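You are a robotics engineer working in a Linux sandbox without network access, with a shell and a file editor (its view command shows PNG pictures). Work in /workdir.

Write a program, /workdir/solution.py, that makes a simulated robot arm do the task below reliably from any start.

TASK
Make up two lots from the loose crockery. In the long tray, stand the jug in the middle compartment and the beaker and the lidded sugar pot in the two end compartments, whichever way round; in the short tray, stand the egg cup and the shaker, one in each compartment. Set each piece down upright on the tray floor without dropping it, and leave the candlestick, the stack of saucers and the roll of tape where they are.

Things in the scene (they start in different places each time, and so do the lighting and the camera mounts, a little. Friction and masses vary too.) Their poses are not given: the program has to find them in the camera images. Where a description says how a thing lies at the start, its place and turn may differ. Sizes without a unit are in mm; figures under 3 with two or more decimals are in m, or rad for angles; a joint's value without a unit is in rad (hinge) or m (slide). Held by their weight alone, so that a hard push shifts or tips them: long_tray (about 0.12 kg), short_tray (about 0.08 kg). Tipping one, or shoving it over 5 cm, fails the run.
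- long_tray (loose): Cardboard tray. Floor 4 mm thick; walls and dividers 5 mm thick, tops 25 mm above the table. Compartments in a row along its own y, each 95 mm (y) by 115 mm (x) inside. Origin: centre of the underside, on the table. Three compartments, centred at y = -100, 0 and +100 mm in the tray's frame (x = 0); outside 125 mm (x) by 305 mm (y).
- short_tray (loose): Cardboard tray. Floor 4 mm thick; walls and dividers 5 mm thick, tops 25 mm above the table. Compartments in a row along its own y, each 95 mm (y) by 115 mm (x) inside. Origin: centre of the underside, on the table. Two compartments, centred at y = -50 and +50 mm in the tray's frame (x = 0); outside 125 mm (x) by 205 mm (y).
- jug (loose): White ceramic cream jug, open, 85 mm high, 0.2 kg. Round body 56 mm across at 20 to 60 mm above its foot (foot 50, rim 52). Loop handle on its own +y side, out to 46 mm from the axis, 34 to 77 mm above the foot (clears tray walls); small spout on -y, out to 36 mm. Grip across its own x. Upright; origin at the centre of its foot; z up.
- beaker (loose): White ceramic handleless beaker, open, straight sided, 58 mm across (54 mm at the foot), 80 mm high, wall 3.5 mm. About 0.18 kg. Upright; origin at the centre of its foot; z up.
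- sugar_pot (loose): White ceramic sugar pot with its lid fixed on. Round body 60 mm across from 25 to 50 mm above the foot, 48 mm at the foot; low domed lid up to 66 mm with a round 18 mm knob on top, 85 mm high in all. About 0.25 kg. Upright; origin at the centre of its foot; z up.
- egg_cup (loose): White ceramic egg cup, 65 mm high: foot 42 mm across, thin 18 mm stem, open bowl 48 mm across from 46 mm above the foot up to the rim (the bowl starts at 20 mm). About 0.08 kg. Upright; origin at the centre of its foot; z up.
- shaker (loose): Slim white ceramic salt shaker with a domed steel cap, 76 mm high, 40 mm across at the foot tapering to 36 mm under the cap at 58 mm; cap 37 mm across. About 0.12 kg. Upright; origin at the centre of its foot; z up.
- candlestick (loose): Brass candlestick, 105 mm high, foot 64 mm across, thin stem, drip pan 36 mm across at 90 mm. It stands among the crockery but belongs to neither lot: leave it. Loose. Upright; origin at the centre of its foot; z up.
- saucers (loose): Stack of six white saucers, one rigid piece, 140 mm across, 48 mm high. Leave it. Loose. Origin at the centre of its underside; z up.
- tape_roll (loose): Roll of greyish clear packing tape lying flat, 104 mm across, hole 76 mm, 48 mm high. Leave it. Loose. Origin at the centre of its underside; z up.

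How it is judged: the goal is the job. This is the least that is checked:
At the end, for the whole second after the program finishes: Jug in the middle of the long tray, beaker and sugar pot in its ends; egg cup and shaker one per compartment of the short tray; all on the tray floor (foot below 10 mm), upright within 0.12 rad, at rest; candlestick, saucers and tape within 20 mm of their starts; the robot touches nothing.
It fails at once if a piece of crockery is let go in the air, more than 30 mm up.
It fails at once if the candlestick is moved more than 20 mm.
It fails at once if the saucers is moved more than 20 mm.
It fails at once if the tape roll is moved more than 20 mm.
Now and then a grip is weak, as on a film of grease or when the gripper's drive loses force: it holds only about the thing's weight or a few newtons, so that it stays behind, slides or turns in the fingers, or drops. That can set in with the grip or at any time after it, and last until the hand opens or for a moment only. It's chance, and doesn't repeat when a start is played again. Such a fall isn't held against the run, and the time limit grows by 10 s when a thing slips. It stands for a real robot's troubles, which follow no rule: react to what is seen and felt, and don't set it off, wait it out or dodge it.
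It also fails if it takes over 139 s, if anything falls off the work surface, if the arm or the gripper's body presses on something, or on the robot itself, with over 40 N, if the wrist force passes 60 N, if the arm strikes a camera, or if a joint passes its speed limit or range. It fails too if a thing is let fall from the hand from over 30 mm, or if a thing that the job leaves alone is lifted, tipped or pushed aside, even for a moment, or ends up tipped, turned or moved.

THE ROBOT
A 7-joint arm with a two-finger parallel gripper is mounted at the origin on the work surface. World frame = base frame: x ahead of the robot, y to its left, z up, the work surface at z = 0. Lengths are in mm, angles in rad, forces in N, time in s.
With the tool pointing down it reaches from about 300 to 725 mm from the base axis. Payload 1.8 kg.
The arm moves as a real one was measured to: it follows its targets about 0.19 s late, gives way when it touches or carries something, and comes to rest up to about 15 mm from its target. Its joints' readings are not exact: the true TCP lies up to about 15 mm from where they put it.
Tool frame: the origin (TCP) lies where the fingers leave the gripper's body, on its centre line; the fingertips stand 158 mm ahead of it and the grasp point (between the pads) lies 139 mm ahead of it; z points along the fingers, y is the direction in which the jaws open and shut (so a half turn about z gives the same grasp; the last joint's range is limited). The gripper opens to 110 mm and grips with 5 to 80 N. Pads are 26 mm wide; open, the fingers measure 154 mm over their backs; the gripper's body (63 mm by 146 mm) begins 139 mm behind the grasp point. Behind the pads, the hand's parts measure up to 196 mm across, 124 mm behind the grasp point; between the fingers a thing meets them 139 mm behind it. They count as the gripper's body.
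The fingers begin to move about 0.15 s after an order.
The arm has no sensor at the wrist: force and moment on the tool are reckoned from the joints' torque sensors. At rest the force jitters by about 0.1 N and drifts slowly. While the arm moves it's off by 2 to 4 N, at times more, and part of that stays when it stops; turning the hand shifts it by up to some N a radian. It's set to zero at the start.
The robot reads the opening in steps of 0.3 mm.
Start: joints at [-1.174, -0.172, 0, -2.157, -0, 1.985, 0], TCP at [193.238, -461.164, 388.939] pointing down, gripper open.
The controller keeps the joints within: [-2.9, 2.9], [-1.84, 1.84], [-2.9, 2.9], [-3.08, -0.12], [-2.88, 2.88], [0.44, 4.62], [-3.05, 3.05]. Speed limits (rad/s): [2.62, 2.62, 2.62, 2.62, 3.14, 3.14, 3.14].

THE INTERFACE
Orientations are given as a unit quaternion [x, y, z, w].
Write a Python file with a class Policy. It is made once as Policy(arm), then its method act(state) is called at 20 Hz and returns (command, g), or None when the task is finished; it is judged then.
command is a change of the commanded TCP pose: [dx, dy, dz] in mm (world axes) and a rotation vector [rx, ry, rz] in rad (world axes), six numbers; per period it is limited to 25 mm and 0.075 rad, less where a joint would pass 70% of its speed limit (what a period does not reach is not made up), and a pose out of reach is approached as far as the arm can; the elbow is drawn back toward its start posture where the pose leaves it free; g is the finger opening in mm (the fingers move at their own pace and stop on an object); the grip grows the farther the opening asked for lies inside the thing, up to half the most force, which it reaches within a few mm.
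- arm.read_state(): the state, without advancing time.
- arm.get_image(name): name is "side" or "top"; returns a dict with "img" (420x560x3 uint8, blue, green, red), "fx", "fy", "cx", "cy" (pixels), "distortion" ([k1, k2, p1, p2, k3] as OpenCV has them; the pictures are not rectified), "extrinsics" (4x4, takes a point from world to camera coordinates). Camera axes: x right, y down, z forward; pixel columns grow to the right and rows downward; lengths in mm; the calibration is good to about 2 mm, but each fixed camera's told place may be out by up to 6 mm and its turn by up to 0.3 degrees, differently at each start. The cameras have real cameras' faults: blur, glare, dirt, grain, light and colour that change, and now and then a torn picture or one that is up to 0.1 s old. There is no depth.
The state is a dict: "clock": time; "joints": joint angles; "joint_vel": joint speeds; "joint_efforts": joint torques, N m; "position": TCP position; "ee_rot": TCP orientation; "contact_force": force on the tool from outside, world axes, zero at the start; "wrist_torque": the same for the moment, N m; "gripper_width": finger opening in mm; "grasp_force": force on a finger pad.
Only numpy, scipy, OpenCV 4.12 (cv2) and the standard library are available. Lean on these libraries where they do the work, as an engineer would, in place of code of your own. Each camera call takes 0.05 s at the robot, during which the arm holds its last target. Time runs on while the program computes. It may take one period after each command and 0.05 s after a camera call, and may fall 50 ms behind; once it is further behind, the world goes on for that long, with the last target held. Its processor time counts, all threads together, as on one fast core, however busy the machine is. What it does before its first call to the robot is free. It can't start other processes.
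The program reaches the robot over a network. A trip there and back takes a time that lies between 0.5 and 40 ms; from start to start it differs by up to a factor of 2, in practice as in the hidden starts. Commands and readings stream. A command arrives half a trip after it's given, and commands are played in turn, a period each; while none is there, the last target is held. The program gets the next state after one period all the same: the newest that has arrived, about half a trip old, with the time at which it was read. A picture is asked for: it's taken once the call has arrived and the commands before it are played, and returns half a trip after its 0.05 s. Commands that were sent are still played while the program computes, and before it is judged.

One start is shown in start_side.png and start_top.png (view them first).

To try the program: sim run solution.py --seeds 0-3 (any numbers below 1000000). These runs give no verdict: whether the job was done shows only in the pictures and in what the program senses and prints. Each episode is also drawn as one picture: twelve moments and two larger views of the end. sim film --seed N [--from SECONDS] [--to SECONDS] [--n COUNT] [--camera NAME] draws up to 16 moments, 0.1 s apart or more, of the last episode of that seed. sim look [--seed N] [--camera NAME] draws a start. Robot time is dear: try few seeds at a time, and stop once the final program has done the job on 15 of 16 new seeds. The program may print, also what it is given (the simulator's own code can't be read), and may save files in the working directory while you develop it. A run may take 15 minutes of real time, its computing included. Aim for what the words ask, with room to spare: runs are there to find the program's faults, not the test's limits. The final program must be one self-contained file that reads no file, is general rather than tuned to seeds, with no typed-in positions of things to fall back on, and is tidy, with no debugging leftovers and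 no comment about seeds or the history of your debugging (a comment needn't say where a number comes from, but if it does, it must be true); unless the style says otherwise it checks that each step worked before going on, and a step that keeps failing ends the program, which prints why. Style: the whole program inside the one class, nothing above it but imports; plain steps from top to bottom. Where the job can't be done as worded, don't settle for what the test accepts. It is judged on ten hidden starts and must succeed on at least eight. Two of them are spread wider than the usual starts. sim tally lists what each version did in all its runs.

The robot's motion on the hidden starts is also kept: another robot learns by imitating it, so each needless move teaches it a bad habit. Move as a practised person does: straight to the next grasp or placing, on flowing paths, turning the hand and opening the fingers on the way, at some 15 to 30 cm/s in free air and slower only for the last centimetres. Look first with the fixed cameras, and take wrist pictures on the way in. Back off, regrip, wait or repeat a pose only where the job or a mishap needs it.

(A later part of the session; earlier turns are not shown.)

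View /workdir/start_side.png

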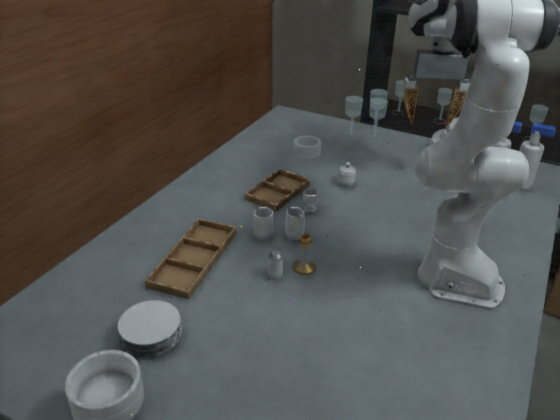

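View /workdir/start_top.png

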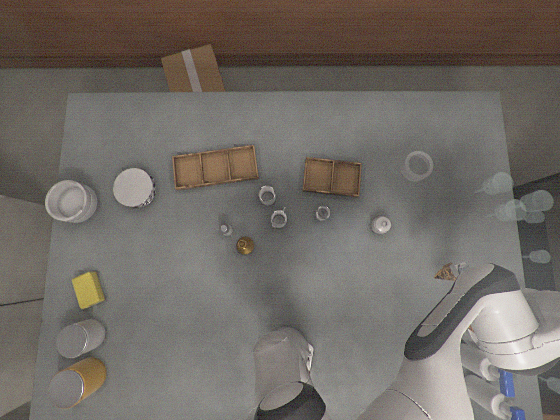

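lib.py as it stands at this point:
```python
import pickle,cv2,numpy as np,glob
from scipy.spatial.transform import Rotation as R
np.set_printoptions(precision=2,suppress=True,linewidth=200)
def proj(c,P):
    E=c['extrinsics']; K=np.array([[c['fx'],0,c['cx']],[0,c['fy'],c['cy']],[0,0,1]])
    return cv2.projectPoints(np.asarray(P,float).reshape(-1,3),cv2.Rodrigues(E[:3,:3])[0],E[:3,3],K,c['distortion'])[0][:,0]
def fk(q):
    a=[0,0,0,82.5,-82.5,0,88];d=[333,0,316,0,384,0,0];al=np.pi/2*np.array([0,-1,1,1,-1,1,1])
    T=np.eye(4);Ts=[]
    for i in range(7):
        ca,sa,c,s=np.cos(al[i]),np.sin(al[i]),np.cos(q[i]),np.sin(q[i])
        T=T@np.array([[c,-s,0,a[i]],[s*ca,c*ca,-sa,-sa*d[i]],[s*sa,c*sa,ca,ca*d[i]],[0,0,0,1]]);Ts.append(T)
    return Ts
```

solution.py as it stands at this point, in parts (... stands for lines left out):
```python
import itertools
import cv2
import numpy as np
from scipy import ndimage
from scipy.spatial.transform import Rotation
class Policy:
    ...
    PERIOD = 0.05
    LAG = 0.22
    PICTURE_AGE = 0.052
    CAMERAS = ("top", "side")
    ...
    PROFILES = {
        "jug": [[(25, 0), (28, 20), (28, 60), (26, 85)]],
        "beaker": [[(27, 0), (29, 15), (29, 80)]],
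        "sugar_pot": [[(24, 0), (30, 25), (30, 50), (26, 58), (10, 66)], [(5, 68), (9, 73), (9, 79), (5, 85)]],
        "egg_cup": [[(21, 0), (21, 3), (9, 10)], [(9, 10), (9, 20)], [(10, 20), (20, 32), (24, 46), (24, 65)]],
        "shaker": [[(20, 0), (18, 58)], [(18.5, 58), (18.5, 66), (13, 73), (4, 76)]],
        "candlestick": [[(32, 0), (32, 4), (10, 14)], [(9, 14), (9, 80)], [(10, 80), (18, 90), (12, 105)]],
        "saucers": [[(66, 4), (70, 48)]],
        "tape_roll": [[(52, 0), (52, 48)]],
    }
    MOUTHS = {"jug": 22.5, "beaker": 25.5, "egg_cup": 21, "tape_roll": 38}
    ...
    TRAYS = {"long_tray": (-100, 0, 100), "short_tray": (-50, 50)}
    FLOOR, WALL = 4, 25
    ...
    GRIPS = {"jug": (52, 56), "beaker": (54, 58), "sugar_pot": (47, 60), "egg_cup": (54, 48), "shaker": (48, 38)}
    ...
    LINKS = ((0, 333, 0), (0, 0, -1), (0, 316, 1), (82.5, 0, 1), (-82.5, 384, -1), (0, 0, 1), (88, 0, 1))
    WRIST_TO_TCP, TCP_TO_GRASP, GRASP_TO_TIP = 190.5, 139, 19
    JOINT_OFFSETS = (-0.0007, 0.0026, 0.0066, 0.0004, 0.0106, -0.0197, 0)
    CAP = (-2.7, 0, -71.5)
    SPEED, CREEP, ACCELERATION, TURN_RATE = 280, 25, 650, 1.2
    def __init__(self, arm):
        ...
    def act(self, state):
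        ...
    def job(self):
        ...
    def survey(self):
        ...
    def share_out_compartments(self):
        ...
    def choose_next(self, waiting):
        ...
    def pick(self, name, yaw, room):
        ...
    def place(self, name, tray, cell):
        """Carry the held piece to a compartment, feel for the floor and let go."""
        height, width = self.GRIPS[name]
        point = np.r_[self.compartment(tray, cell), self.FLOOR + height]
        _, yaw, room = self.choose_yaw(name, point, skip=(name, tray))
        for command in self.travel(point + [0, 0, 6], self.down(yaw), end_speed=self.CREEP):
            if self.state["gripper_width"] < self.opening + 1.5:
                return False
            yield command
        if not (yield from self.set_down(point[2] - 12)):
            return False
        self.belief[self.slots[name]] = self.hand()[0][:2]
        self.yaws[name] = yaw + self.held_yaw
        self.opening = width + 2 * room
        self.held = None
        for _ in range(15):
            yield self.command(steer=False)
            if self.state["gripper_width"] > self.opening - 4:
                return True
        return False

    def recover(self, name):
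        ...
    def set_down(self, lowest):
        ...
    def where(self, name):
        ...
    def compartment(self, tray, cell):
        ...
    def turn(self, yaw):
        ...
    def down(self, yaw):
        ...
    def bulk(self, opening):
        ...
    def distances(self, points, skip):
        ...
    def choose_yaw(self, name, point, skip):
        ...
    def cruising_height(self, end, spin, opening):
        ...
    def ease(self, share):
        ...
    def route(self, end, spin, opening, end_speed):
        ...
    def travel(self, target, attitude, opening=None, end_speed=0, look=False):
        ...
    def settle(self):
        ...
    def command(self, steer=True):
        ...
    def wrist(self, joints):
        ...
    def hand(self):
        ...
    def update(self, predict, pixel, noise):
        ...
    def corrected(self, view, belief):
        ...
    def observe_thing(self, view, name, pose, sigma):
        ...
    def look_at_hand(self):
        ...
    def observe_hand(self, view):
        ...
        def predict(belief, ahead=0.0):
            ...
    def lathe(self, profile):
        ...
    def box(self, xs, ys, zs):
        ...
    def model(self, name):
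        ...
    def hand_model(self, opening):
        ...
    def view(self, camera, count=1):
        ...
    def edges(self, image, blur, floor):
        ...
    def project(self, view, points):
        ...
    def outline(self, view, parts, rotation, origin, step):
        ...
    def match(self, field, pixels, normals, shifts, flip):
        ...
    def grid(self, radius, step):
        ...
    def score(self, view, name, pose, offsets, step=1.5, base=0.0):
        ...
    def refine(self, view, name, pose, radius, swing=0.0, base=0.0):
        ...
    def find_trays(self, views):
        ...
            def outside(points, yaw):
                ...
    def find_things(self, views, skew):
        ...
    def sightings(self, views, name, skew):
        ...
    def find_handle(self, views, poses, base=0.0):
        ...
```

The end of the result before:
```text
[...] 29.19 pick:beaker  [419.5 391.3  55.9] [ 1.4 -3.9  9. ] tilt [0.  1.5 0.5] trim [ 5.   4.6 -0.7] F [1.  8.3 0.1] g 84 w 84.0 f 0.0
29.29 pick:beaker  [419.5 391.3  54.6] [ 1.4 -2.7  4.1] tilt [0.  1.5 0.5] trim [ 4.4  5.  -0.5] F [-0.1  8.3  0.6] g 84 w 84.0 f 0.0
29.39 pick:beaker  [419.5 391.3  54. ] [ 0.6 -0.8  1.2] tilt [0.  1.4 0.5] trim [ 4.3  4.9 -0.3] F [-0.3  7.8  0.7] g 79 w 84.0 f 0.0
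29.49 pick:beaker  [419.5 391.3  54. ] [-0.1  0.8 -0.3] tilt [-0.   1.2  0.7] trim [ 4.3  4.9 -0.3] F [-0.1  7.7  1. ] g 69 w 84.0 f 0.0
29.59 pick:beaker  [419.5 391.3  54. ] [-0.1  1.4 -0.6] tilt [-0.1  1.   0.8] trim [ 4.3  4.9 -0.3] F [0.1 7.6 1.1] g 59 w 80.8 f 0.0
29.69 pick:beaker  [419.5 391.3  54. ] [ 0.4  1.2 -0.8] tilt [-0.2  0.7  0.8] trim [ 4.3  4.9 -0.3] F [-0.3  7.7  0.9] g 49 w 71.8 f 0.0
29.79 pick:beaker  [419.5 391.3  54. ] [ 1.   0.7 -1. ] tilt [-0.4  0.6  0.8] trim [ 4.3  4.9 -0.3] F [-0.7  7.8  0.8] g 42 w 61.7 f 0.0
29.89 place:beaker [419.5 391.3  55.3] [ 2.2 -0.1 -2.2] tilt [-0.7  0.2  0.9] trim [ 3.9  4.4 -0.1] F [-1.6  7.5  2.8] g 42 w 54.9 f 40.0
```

```bash
cd /workdir; sed -i 's/point + \[0, 0, 6\]/point + [0, 0, 11]/' solution.py; python3 mk.py; sim run dev.py --seeds 2-9 | grep -v "drawn\| place .*True" | cut -c1-150
```

```text
seed 2: ran (41.78 s, 1.3 s of it while the program computed)
  peaks (forces smoothed over 0.04 s; joint_speed as a share of its limit): {'wrist_N': 6.91, 'joint_speed': 0.41}
  printed:
    4.24 pick beaker -1.17 13 -> True hand [ 345.3  -361.4    53.79] err [ 0.29 -1.1  -0.21] w 56.03 F 39.99
    8.04 set_down 46.0 -> True hand [546.76  -3.5   57.78] err [1.65 0.18 2.43] w 56.03 F 39.99
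    11.04 pick egg_cup -1.17 13 -> True hand [425.72 109.59  52.9 ] err [ 0.88  0.25 -1.1 ] w 42.16 F 39.99
    14.69 set_down 46.0 -> True hand [716.09 -48.06  55.31] err [ 3.61 -1.05  4.96] w 42.16 F 40.0
    18.00 pick jug -1.45 13 -> True hand [ 518.95 -153.65   52.07] err [-0.87  0.15  0.07] w 51.68 F 39.99
    18.70 place jug long_tray 0 -> False hand [ 527.43 -153.83  111.75] err [  4.75 -15.87 -40.73] w 41.07 F 0.0
    refind [ 530.01920423 -149.9073167     0.        ] [ 519.01920423 -153.9073167 ] 0.6674745
    20.07 recover jug -> None hand [ 522.65 -138.18  180.71] err [-0.02 -0.22 -1.77] w 39.98 F 0.0
    22.02 pick jug -1.45 13 -> True hand [ 530.88 -150.79   53.1 ] err [ 0.86 -0.89  1.1 ] w 50.32 F 40.2
    24.82 set_down 44.0 -> True hand [564.71  91.73  57.26] err [ 1.11  0.25 -4.84] w 50.32 F 40.22
    28.48 pick sugar_pot -1.45 13 -> True hand [350.54 274.08  44.41] err [ 0.59 -0.86 -2.59] w 55.49 F 40.0
    31.78 set_down 39.0 -> True hand [584.43 188.66  47.73] err [ 0.97 -0.52 -3.12] w 55.49 F 40.02
    35.78 pick shaker -1.45 13 -> True hand [ 384.67 -187.83   43.93] err [-0.12 -2.11 -4.07] w 33.46 F 39.96
    38.68 set_down 40.0 -> True hand [ 685.94 -147.55   47.13] err [-2.32 -2.46 -2.22] w 33.46 F 40.08
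    LOG 224794_1979
seed 3: ran (37.09 s, 1.38 s of it while the program computed)
  peaks (forces smoothed over 0.04 s; joint_speed as a share of its limit): {'wrist_N': 6.64, 'joint_speed': 0.44}
  printed:
    4.37 pick beaker -1.17 13 -> True hand [ 336.4  -314.34   53.76] err [ 0.89 -0.34 -0.24] w 54.67 F 39.94
    6.62 set_down 46.0 -> True hand [ 509.94 -252.69   61.78] err [-0.66  0.19  0.18] w 54.4 F 40.0
    9.47 pick egg_cup -1.17 13 -> True hand [ 447.7 -383.1   52.8] err [ 1.64  1.25 -1.2 ] w 39.44 F 40.16
    13.72 set_down 46.0 -> True hand [672.45 111.12  56.82] err [ 4.81 -2.55  1.47] w 39.44 F 40.14
    17.02 pick sugar_pot -1.35 13 -> True hand [461.51 204.2   47.61] err [ 0.74 -0.28  0.61] w 55.22 F 40.0
    20.02 set_down 39.0 -> True hand [503.04 -55.32  51.73] err [ 1.21 -0.83 -1.62] w 55.22 F 40.02
    23.18 pick shaker -1.35 13 -> True hand [410.5  136.96  47.76] err [ 0.51  0.87 -0.24] w 33.18 F 39.97
    25.93 set_down 40.0 -> True hand [681.83 209.43  52.39] err [-3.18 -1.04  0.54] w 33.18 F 40.06
    29.79 pick jug -1.45 13 -> True hand [330.79 348.7   51.78] err [-0.46  0.14 -0.22] w 50.59 F 39.98
    33.99 set_down 44.0 -> True hand [ 507.35 -155.65   55.77] err [ 1.14 -0.88  1.17] w 50.59 F 40.03
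    LOG 224778_9158
seed 4: ran (40.49 s, 1.32 s of it while the program computed)
  peaks (forces smoothed over 0.04 s; joint_speed as a share of its limit): {'wrist_N': 6.0, 'joint_speed': 0.39}
  printed:
    4.20 pick beaker -1.17 13 -> True hand [ 331.14 -354.98   54.25] err [ 1.43 -0.39  0.25] w 54.67 F 39.94
    8.40 set_down 46.0 -> True hand [596.36 124.24  58.42] err [ 3.7  -1.7   0.57] w 54.67 F 39.95
    11.46 pick sugar_pot -1.17 13 -> True hand [451.34 146.96  47.49] err [-0.99 -0.88  0.49] w 56.58 F 40.0
    12.11 place sugar_pot long_tray 100 -> False hand [463.91 154.16  87.08] err [-26.37 -29.86 -24.26] w 45.15 F 0.0
    refind [464.78929958 150.4381569    0.        ] [451.28929958 147.9381569 ] 0.64084995
    13.47 recover sugar_pot -> None hand [488.67 182.26 140.03] err [-1.61 -1.76 -1.31] w 44.06 F 0.0
    15.72 pick sugar_pot -1.0 13 -> True hand [464.27 150.4   47.45] err [-0.52 -0.04  0.45] w 55.49 F 40.0
    18.12 set_down 39.0 -> True hand [628.49 317.43  52.62] err [-5.94 -4.27 -3.23] w 55.49 F 40.0
    22.07 pick jug -1.1 13 -> True hand [502.52  16.64  50.28] err [ 0.26 -0.11 -1.72] w 50.59 F 39.98
    24.73 set_down 44.0 -> True hand [610.25 221.72  61.96] err [-2.92 -2.28 -3.89] w 50.32 F 40.08
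    29.03 pick egg_cup -1.1 13 -> True hand [ 461.06 -156.95   51.63] err [ 0.19 -0.4  -2.37] w 39.44 F 39.99
    31.63 set_down 46.0 -> True hand [ 664.05 -105.05   56.42] err [-7.55 -2.64  1.07] w 39.44 F 39.98
    35.09 pick shaker -1.1 13 -> True hand [ 516.78 -250.75   46.21] err [ 0.2  -0.67 -1.79] w 33.46 F 39.98
    37.39 set_down 40.0 -> True hand [ 647.83 -201.39   50.66] err [-6.78 -0.37  0.06] w 33.46 F 40.06
    LOG 224787_3941
seed 5: ran (35.84 s, 1.37 s of it while the program computed)
  peaks (forces smoothed over 0.04 s; joint_speed as a share of its limit): {'wrist_N': 5.24, 'joint_speed': 0.44}
  printed:
    4.91 pick beaker -1.17 13 -> True hand [ 477.31 -263.19   53.35] err [ 0.94 -0.9  -0.65] w 54.67 F 39.97
    7.21 set_down 46.0 -> True hand [ 597.01 -309.88   57.33] err [-1.16 -0.35  1.98] w 54.67 F 39.98
    10.67 pick jug -0.64 13 -> True hand [478.74 -57.16  51.68] err [-0.42  0.48 -0.32] w 51.41 F 39.97
    13.12 set_down 44.0 -> True hand [ 605.27 -208.71   55.84] err [-3.82  1.23 -0.01] w 51.41 F 40.04
    16.98 pick egg_cup -0.82 13 -> True hand [472.36 173.92  52.84] err [ 0.45  0.51 -1.16] w 42.16 F 40.0
    19.57 set_down 46.0 -> True hand [671.09 115.88  56.57] err [-4.05 -1.29  2.47] w 42.16 F 40.0
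    23.03 pick shaker -0.82 13 -> True hand [404.67 207.37  47.32] err [-1.03  0.17 -0.68] w 34.27 F 39.96
    25.83 set_down 40.0 -> True hand [694.99 214.3   50.64] err [-3.33 -0.21  0.04] w 34.27 F 40.13
    29.44 pick sugar_pot -0.82 13 -> True hand [403.78 300.19  46.91] err [-0.26 -1.47 -0.09] w 56.58 F 40.0
    32.74 set_down 39.0 -> True hand [ 619.17 -108.18   50.93] err [-0.57  3.1  -2.42] w 56.58 F 40.01
    LOG 224764_5115
seed 6: ran (40.46 s, 1.45 s of it while the program computed)
  peaks (forces smoothed over 0.04 s; joint_speed as a share of its limit): {'wrist_N': 4.19, 'joint_speed': 0.45}
  printed:
    4.27 pick egg_cup -1.17 13 -> True hand [ 294.05 -320.46   53.95] err [ 1.32  0.52 -0.05] w 42.16 F 40.0
    4.97 place egg_cup short_tray -50 -> False hand [ 297.77 -325.9   111.59] err [-19.63 -14.9  -33.23] w 32.64 F 0.0
    refind [ 295.88390316 -322.66111702    0.        ] [ 292.38390316 -321.16111702] 0.44037187
    6.33 recover egg_cup -> None hand [ 316.52 -311.35  173.27] err [-0.87 -0.36 -1.55] w 32.1 F 0.0
    8.29 pick egg_cup -1.17 13 -> True hand [ 295.51 -323.85   53.21] err [-0.38 -1.19 -0.79] w 39.44 F 39.8
    11.64 set_down 46.0 -> True hand [ 636.77 -184.03   57.42] err [-1.48 -2.84 -1.68] w 39.44 F 39.77
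    14.90 pick sugar_pot -1.17 13 -> True hand [ 488.09 -168.45   46.75] err [ 0.76 -0.73 -0.25] w 55.49 F 40.0
    17.60 set_down 39.0 -> True hand [637.85 137.2   51.32] err [-5.7  -4.05 -5.78] w 55.49 F 40.01
    20.95 pick shaker -1.17 13 -> True hand [502.   261.52  47.93] err [ 2.26 -1.92 -0.07] w 33.18 F 39.98
    24.00 set_down 40.0 -> True hand [642.36 -81.24  52.21] err [-3.91  1.59  0.36] w 33.18 F 40.01
    27.56 pick jug -0.64 13 -> True hand [428.47 -48.22  51.16] err [ 0.92 -0.41 -0.84] w 50.59 F 39.97
    30.96 set_down 44.0 -> True hand [648.24 238.18  55.93] err [-0.66 -2.24 -3.67] w 50.59 F 40.07
    34.71 pick beaker -0.64 13 -> True hand [370.42 226.51  53.26] err [-0.33  0.78 -0.74] w 54.4 F 39.99
    37.36 set_down 46.0 -> True hand [650.05 340.68  58.46] err [-4.22 -0.13 -3.14] w 54.4 F 39.99
    LOG 224837_4035
seed 7: ran (36.32 s, 1.41 s of it while the program computed)
  peaks (forces smoothed over 0.04 s; joint_speed as a share of its limit): {'wrist_N': 5.64, 'joint_speed': 0.41}
  printed:
    4.84 pick jug -1.63 13 -> True hand [ 479.28 -285.7    51.74] err [ 2.33 -1.69 -0.26] w 52.22 F 40.03
    7.29 set_down 44.0 -> True hand [ 671.17 -165.07   56.31] err [-4.61 -2.92 -2.04] w 52.22 F 40.1
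    10.50 pick beaker -1.45 13 -> True hand [505.2  -89.06  54.43] err [-1.03 -0.05  0.43] w 55.22 F 40.0
    13.60 set_down 46.0 -> True hand [ 665.82 -262.03   58.86] err [ 3.46 -0.61  1.01] w 55.22 F 40.0
    17.36 pick egg_cup -1.45 13 -> True hand [540.36  97.77  53.04] err [ 0.01  0.8  -0.96] w 42.16 F 40.0
    19.61 set_down 46.0 -> True hand [636.93 188.81  57.44] err [-0.46 -0.8   0.84] w 42.16 F 40.0
    23.02 pick sugar_pot -1.45 13 -> True hand [401.67 129.92  46.76] err [-0.75 -0.67 -0.24] w 56.58 F 40.0
    25.92 set_down 39.0 -> True hand [687.08 -60.94  51.32] err [-2.4   2.16 -0.78] w 56.58 F 40.02
    30.42 pick shaker -1.45 13 -> True hand [320.81 372.44  47.9 ] err [ 0.63  1.49 -0.1 ] w 34.27 F 40.0
    33.22 set_down 40.0 -> True hand [619.93 286.88  52.63] err [-1.01 -1.37 -0.47] w 34.27 F 40.07
    LOG 224830_9149
seed 8: ran (38.52 s, 1.38 s of it while the program computed)
  peaks (forces smoothed over 0.04 s; joint_speed as a share of its limit): {'wrist_N': 5.97, 'joint_speed': 0.47}
  printed:
    4.44 pick jug -2.32 13 -> True hand [ 327.18 -334.77   51.63] err [-0.98  0.33 -0.37] w 51.41 F 39.99
    8.69 set_down 44.0 -> True hand [620.26 181.28  56.33] err [ 3.93 -2.82 -0.77] w 51.41 F 40.07
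    11.96 pick sugar_pot -1.97 13 -> True hand [462.47  60.13  46.52] err [-1.69 -0.49 -0.48] w 56.58 F 39.98
    14.31 set_down 39.0 -> True hand [628.39  86.29  51.45] err [-2.27  0.35  1.85] w 56.58 F 39.99
    17.52 pick shaker -2.5 13 -> True hand [465.13 -81.79  46.82] err [-1.52  0.28 -1.18] w 34.27 F 39.99
    20.12 set_down 40.0 -> True hand [ 516.81 -303.42   51.25] err [-0.33  2.88  0.65] w 34.54 F 40.04
    24.74 pick egg_cup -1.8 13 -> True hand [396.58 223.04  54.4 ] err [1.04 0.84 0.4 ] w 42.16 F 40.0
    28.09 set_down 46.0 -> True hand [ 523.78 -205.14   58.78] err [0.27 1.07 2.18] w 42.16 F 40.0
    32.76 pick beaker -1.45 13 -> True hand [338.89 401.88  53.23] err [ 1.3   1.16 -0.77] w 56.03 F 39.98
    35.41 set_down 46.0 -> True hand [601.5  282.4   58.34] err [-1.37 -2.09 -2.01] w 56.03 F 39.98
    LOG 224841_4776
seed 9: ran (36.69 s, 1.32 s of it while the program computed)
  peaks (forces smoothed over 0.04 s; joint_speed as a share of its limit): {'wrist_N': 6.08, 'joint_speed': 0.42}
  printed:
    4.41 pick beaker -1.17 13 -> True hand [ 370.09 -294.65   53.81] err [ 1.37 -0.4  -0.19] w 55.76 F 39.99
    6.81 set_down 46.0 -> True hand [ 609.61 -339.05   60.89] err [-5.12  0.49 -1.96] w 54.4 F 40.0
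    10.02 pick egg_cup -1.17 13 -> True hand [ 446.69 -216.08   53.88] err [-2.19  0.05 -0.12] w 39.44 F 39.93
    13.77 set_down 46.0 -> True hand [577.94 172.53  57.88] err [ 2.19 -0.67  1.28] w 39.44 F 39.89
    16.88 pick sugar_pot -1.17 13 -> True hand [422.22 127.3   46.42] err [-0.55 -1.07 -0.58] w 55.22 F 40.0
    20.32 set_down 39.0 -> True hand [ 589.65 -143.77   49.85] err [ 3.05 -0.34  0.25] w 55.22 F 40.0
    23.48 pick jug -1.28 13 -> True hand [447.31 -23.11  51.37] err [-0.94  0.08 -0.63] w 50.59 F 39.97
    26.73 set_down 44.0 -> True hand [ 603.78 -243.82   54.73] err [ 3.9  -0.96  0.13] w 50.59 F 40.07
    31.34 pick shaker -1.28 13 -> True hand [445.18 341.09  47.75] err [ 3.01 -0.24 -0.25] w 33.18 F 40.02
    33.59 set_down 40.0 -> True hand [554.32 269.44  51.75] err [0.36 0.99 1.15] w 33.18 F 40.01
    LOG 224863_5803
8 run
```

```bash
cd /workdir; cat > sl.py <<'E'
from lib import *
import sys
np.set_printoptions(precision=1)
for f in sorted(glob.glob('logs/*.pkl')):
    if len(sys.argv)>1 and not any(a in f for a in sys.argv[1:]): continue
    d=pickle.load(open(f,'rb'))
    for k,g in __import__('itertools').groupby(d['log'],lambda l:l['held']):
        g=list(g)
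        if k is None: continue
        F=np.array([l['st']['grasp_force'] for l in g]); W=np.array([l['st']['gripper_width'] for l in g])
        if F[1:].min(initial=40)<38 or np.ptp(W[1:] if len(W)>1 else W)>.4:
            print(f,k,'t0 %.2f'%g[0]['st']['clock'])
            print('  F',F.round().astype(int).tolist()); print('  W',W.round(1).tolist()); print('  z',[round(l['hand'][2]) for l in g]); print('  fz',[round(l['st']['contact_force'][2],1).item() for l in g])
E
python3 sl.py
```

```text
logs/224579_0043.pkl sugar_pot t0 5.08
  F [40, 25, 21, 20, 20, 20, 20, 20, 20, 20, 12, 0, 0, 0, 0, 0, 0, 0, 0, 0, 0, 0, 0, 0, 0, 0, 0, 0, 0, 0, 0, 0, 0, 0, 0, 0, 0, 0, 0, 0, 0, 0, 0, 0, 0, 0, 0, 0, 0, 0, 0, 0, 0, 0]
  W [56.6, 56.0, 56.6, 56.6, 56.6, 56.6, 56.3, 56.0, 55.8, 54.7, 51.4, 49.2, 48.4, 48.1, 48.1, 48.1, 47.9, 47.9, 47.9, 47.9, 47.9, 47.9, 47.9, 47.9, 47.9, 47.9, 47.9, 47.9, 47.9, 47.9, 47.9, 47.9, 47.9, 47.9, 47.9, 47.9, 47.9, 47.9, 47.9, 47.9, 47.9, 47.9, 47.9, 47.9, 47.9, 47.9, 47.9, 47.9, 47.9, 47.9, 47.9, 47.9, 47.9, 47.9]
  z [47, 47, 47, 47, 47, 48, 49, 51, 55, 61, 68, 76, 85, 94, 102, 109, 115, 121, 125, 128, 129, 130, 129, 128, 127, 125, 123, 120, 116, 112, 106, 100, 94, 87, 80, 74, 68, 63, 59, 56, 54, 52, 51, 51, 50, 50, 49, 48, 47, 46, 45, 44, 42, 41]
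  fz [-1.3, -0.4, -0.9, -1.8, -2.2, -2.6, -3.2, -3.3, -3.4, -3.2, 1.5, -0.5, -0.4, -0.3, -0.3, 0.3, -0.0, 1.1, 1.5, 0.2, 0.4, 0.8, -0.3, 0.3, 0.7, 0.3, 0.0, 0.7, 0.9, 1.4, 1.8, 1.6, 1.7, 1.2, 0.7, 0.6, 1.1, 0.5, 0.5, 1.0, 0.3, 0.8, 0.9, 1.2, 1.5, 1.6, 1.6, 1.5, 1.9, 1.6, 1.8, 2.0, 2.3, 2.1]
logs/224778_9158.pkl beaker t0 4.26
  F [40, 40, 40, 40, 40, 40, 40, 40, 40, 40, 40, 40, 40, 40, 40, 40, 40, 40, 20, 17, 40, 40, 40, 40, 40, 40, 40, 40, 40, 40, 40, 40, 40, 40, 40, 40, 40, 40, 40, 40, 40, 40, 40, 40, 40]
  W [54.7, 54.7, 54.7, 54.7, 54.7, 54.7, 54.7, 54.7, 54.7, 54.7, 54.7, 54.7, 54.7, 54.7, 54.7, 54.7, 54.7, 54.7, 55.2, 55.5, 54.4, 54.4, 54.4, 54.4, 54.4, 54.4, 54.4, 54.4, 54.4, 54.4, 54.4, 54.4, 54.4, 54.4, 54.4, 54.4, 54.4, 54.4, 54.4, 54.4, 54.4, 54.4, 54.4, 54.4, 54.4]
  z [54, 54, 54, 54, 54, 54, 54, 55, 58, 62, 68, 74, 82, 89, 95, 102, 107, 112, 116, 120, 122, 124, 124, 124, 122, 120, 116, 112, 107, 102, 97, 92, 87, 83, 79, 76, 73, 71, 68, 67, 65, 64, 63, 62, 62]
  fz [0.4, 0.2, 0.1, 0.0, -0.7, -3.2, -4.1, -4.8, -5.8, -5.4, -5.0, -5.3, -5.7, -5.3, -4.3, -4.1, -5.0, -5.2, -4.6, -2.3, -3.0, -3.1, -2.3, -3.4, -2.1, -3.3, -2.5, -2.2, -1.7, -1.9, -2.9, -3.9, -3.2, -3.1, -2.7, -2.7, -1.9, -2.2, -1.9, -1.7, -1.9, -1.6, -1.4, -0.8, 0.6]
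logs/224787_3941.pkl sugar_pot t0 11.35
  F [40, 19, 13, 12, 12, 12, 12, 12, 12, 12, 12, 12, 0]
  W [56.6, 56.6, 57.1, 57.1, 57.1, 57.1, 57.1, 57.1, 56.8, 56.6, 55.2, 50.9, 47.1]
  z [47, 47, 47, 47, 48, 48, 48, 50, 53, 58, 64, 71, 79]
  fz [1.8, 1.7, 1.7, 1.4, 0.2, -0.3, -1.3, -1.9, -3.1, -2.5, -2.7, 0.1, -1.3]
logs/224787_3941.pkl jug t0 21.97
  F [40, 40, 40, 40, 40, 40, 40, 40, 40, 40, 40, 40, 40, 40, 40, 40, 17, 40, 40, 40, 40, 40, 40, 40, 40, 40, 40, 40, 40, 40, 40, 40, 40, 40, 40, 40, 40, 40, 40, 40, 40, 40, 40, 40, 40, 40, 40, 40, 40, 40, 40, 40, 40]
  W [50.6, 50.6, 50.6, 50.6, 50.6, 50.6, 50.6, 50.6, 50.6, 50.6, 50.6, 50.6, 50.6, 50.6, 50.6, 50.6, 51.1, 50.3, 50.3, 50.3, 50.3, 50.3, 50.3, 50.3, 50.3, 50.3, 50.3, 50.3, 50.3, 50.3, 50.3, 50.3, 50.3, 50.3, 50.3, 50.3, 50.3, 50.3, 50.3, 50.3, 50.3, 50.3, 50.3, 50.3, 50.3, 50.3, 50.3, 50.3, 50.3, 50.3, 50.3, 50.3, 50.3]
  z [50, 50, 50, 50, 50, 50, 51, 52, 55, 60, 68, 77, 87, 98, 110, 120, 129, 137, 143, 148, 153, 156, 159, 162, 163, 163, 163, 162, 161, 160, 159, 157, 156, 154, 152, 148, 144, 140, 135, 129, 122, 115, 108, 101, 94, 87, 81, 76, 72, 69, 66, 64, 63]
  fz [0.6, 1.1, 1.1, 1.3, 0.3, -1.1, -1.5, -2.6, -3.5, -3.9, -4.0, -4.5, -3.9, -3.2, -2.1, -2.4, -1.0, -2.4, -2.2, -1.3, -1.3, -1.4, -0.9, 0.3, 0.2, -0.6, -1.8, -0.3, -1.4, -1.8, -1.8, -2.4, -1.6, -0.9, -1.4, -0.4, 0.1, -0.1, -0.4, 0.4, 0.1, 0.1, 0.5, -0.0, -0.1, -1.2, -1.3, -1.0, -1.8, -1.7, -1.3, -1.4, -0.9]
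logs/224794_1979.pkl jug t0 17.89
  F [40, 40, 40, 40, 40, 40, 40, 40, 40, 40, 40, 40, 40, 5]
  W [51.7, 50.3, 50.3, 50.3, 50.3, 50.3, 50.3, 50.3, 50.0, 49.5, 49.0, 48.1, 46.5, 43.0]
  z [52, 52, 52, 52, 52, 52, 53, 54, 57, 62, 69, 78, 89, 100]
  fz [-0.2, 1.6, 0.2, 0.4, -0.1, -0.9, -2.3, -3.2, -3.8, -4.1, -4.6, -5.1, -4.0, -2.2]
logs/224837_4035.pkl egg_cup t0 4.17
  F [39, 30, 5, 3, 3, 3, 3, 3, 3, 3, 3, 2, 0, 0]
  W [42.2, 40.3, 43.5, 44.3, 44.3, 44.3, 44.3, 44.3, 44.3, 44.3, 44.3, 44.1, 36.7, 33.7]
  z [54, 54, 54, 54, 54, 54, 55, 57, 60, 66, 73, 82, 92, 102]
  fz [0.1, -0.6, -0.2, 0.0, 0.1, -0.7, -1.2, -2.3, -2.9, -4.1, -2.9, -2.5, -2.2, -1.5]
logs/224863_5803.pkl beaker t0 4.30
  F [40, 40, 40, 40, 40, 40, 40, 40, 40, 40, 40, 40, 40, 40, 40, 40, 40, 40, 40, 40, 40, 40, 40, 40, 40, 40, 40, 40, 40, 40, 40, 40, 40, 40, 40, 40, 40, 40, 40, 40, 24, 40, 40, 40, 40, 40, 40, 40]
  W [55.8, 55.8, 55.8, 55.8, 55.8, 55.8, 55.8, 55.8, 55.8, 55.8, 55.8, 55.8, 55.8, 55.8, 55.8, 55.8, 55.8, 55.8, 55.8, 55.8, 55.8, 55.8, 55.8, 55.8, 55.8, 55.8, 55.8, 55.8, 55.8, 55.8, 55.8, 55.8, 55.8, 55.8, 55.8, 55.8, 55.8, 55.8, 55.8, 55.8, 55.2, 54.4, 54.4, 54.4, 54.4, 54.4, 54.4, 54.4]
  z [54, 54, 54, 54, 54, 54, 54, 56, 58, 62, 68, 75, 82, 90, 97, 103, 110, 116, 121, 125, 128, 129, 129, 127, 125, 122, 119, 117, 114, 112, 110, 108, 106, 104, 101, 97, 93, 88, 83, 79, 74, 71, 68, 66, 64, 63, 62, 61]
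  fz [-0.2, 0.5, 0.4, 0.7, -1.1, -3.3, -4.1, -4.8, -5.8, -6.1, -4.4, -4.3, -3.7, -4.4, -3.6, -4.9, -3.4, -3.3, -3.1, -2.5, -2.3, -2.3, -2.9, -2.2, -2.0, -2.3, -3.8, -3.2, -3.7, -4.0, -4.4, -3.9, -2.7, -2.2, -1.5, -2.0, -2.4, -2.8, -2.8, -3.3, -2.5, -3.5, -3.1, -3.4, -2.8, -2.6, -2.8, -2.9]
```

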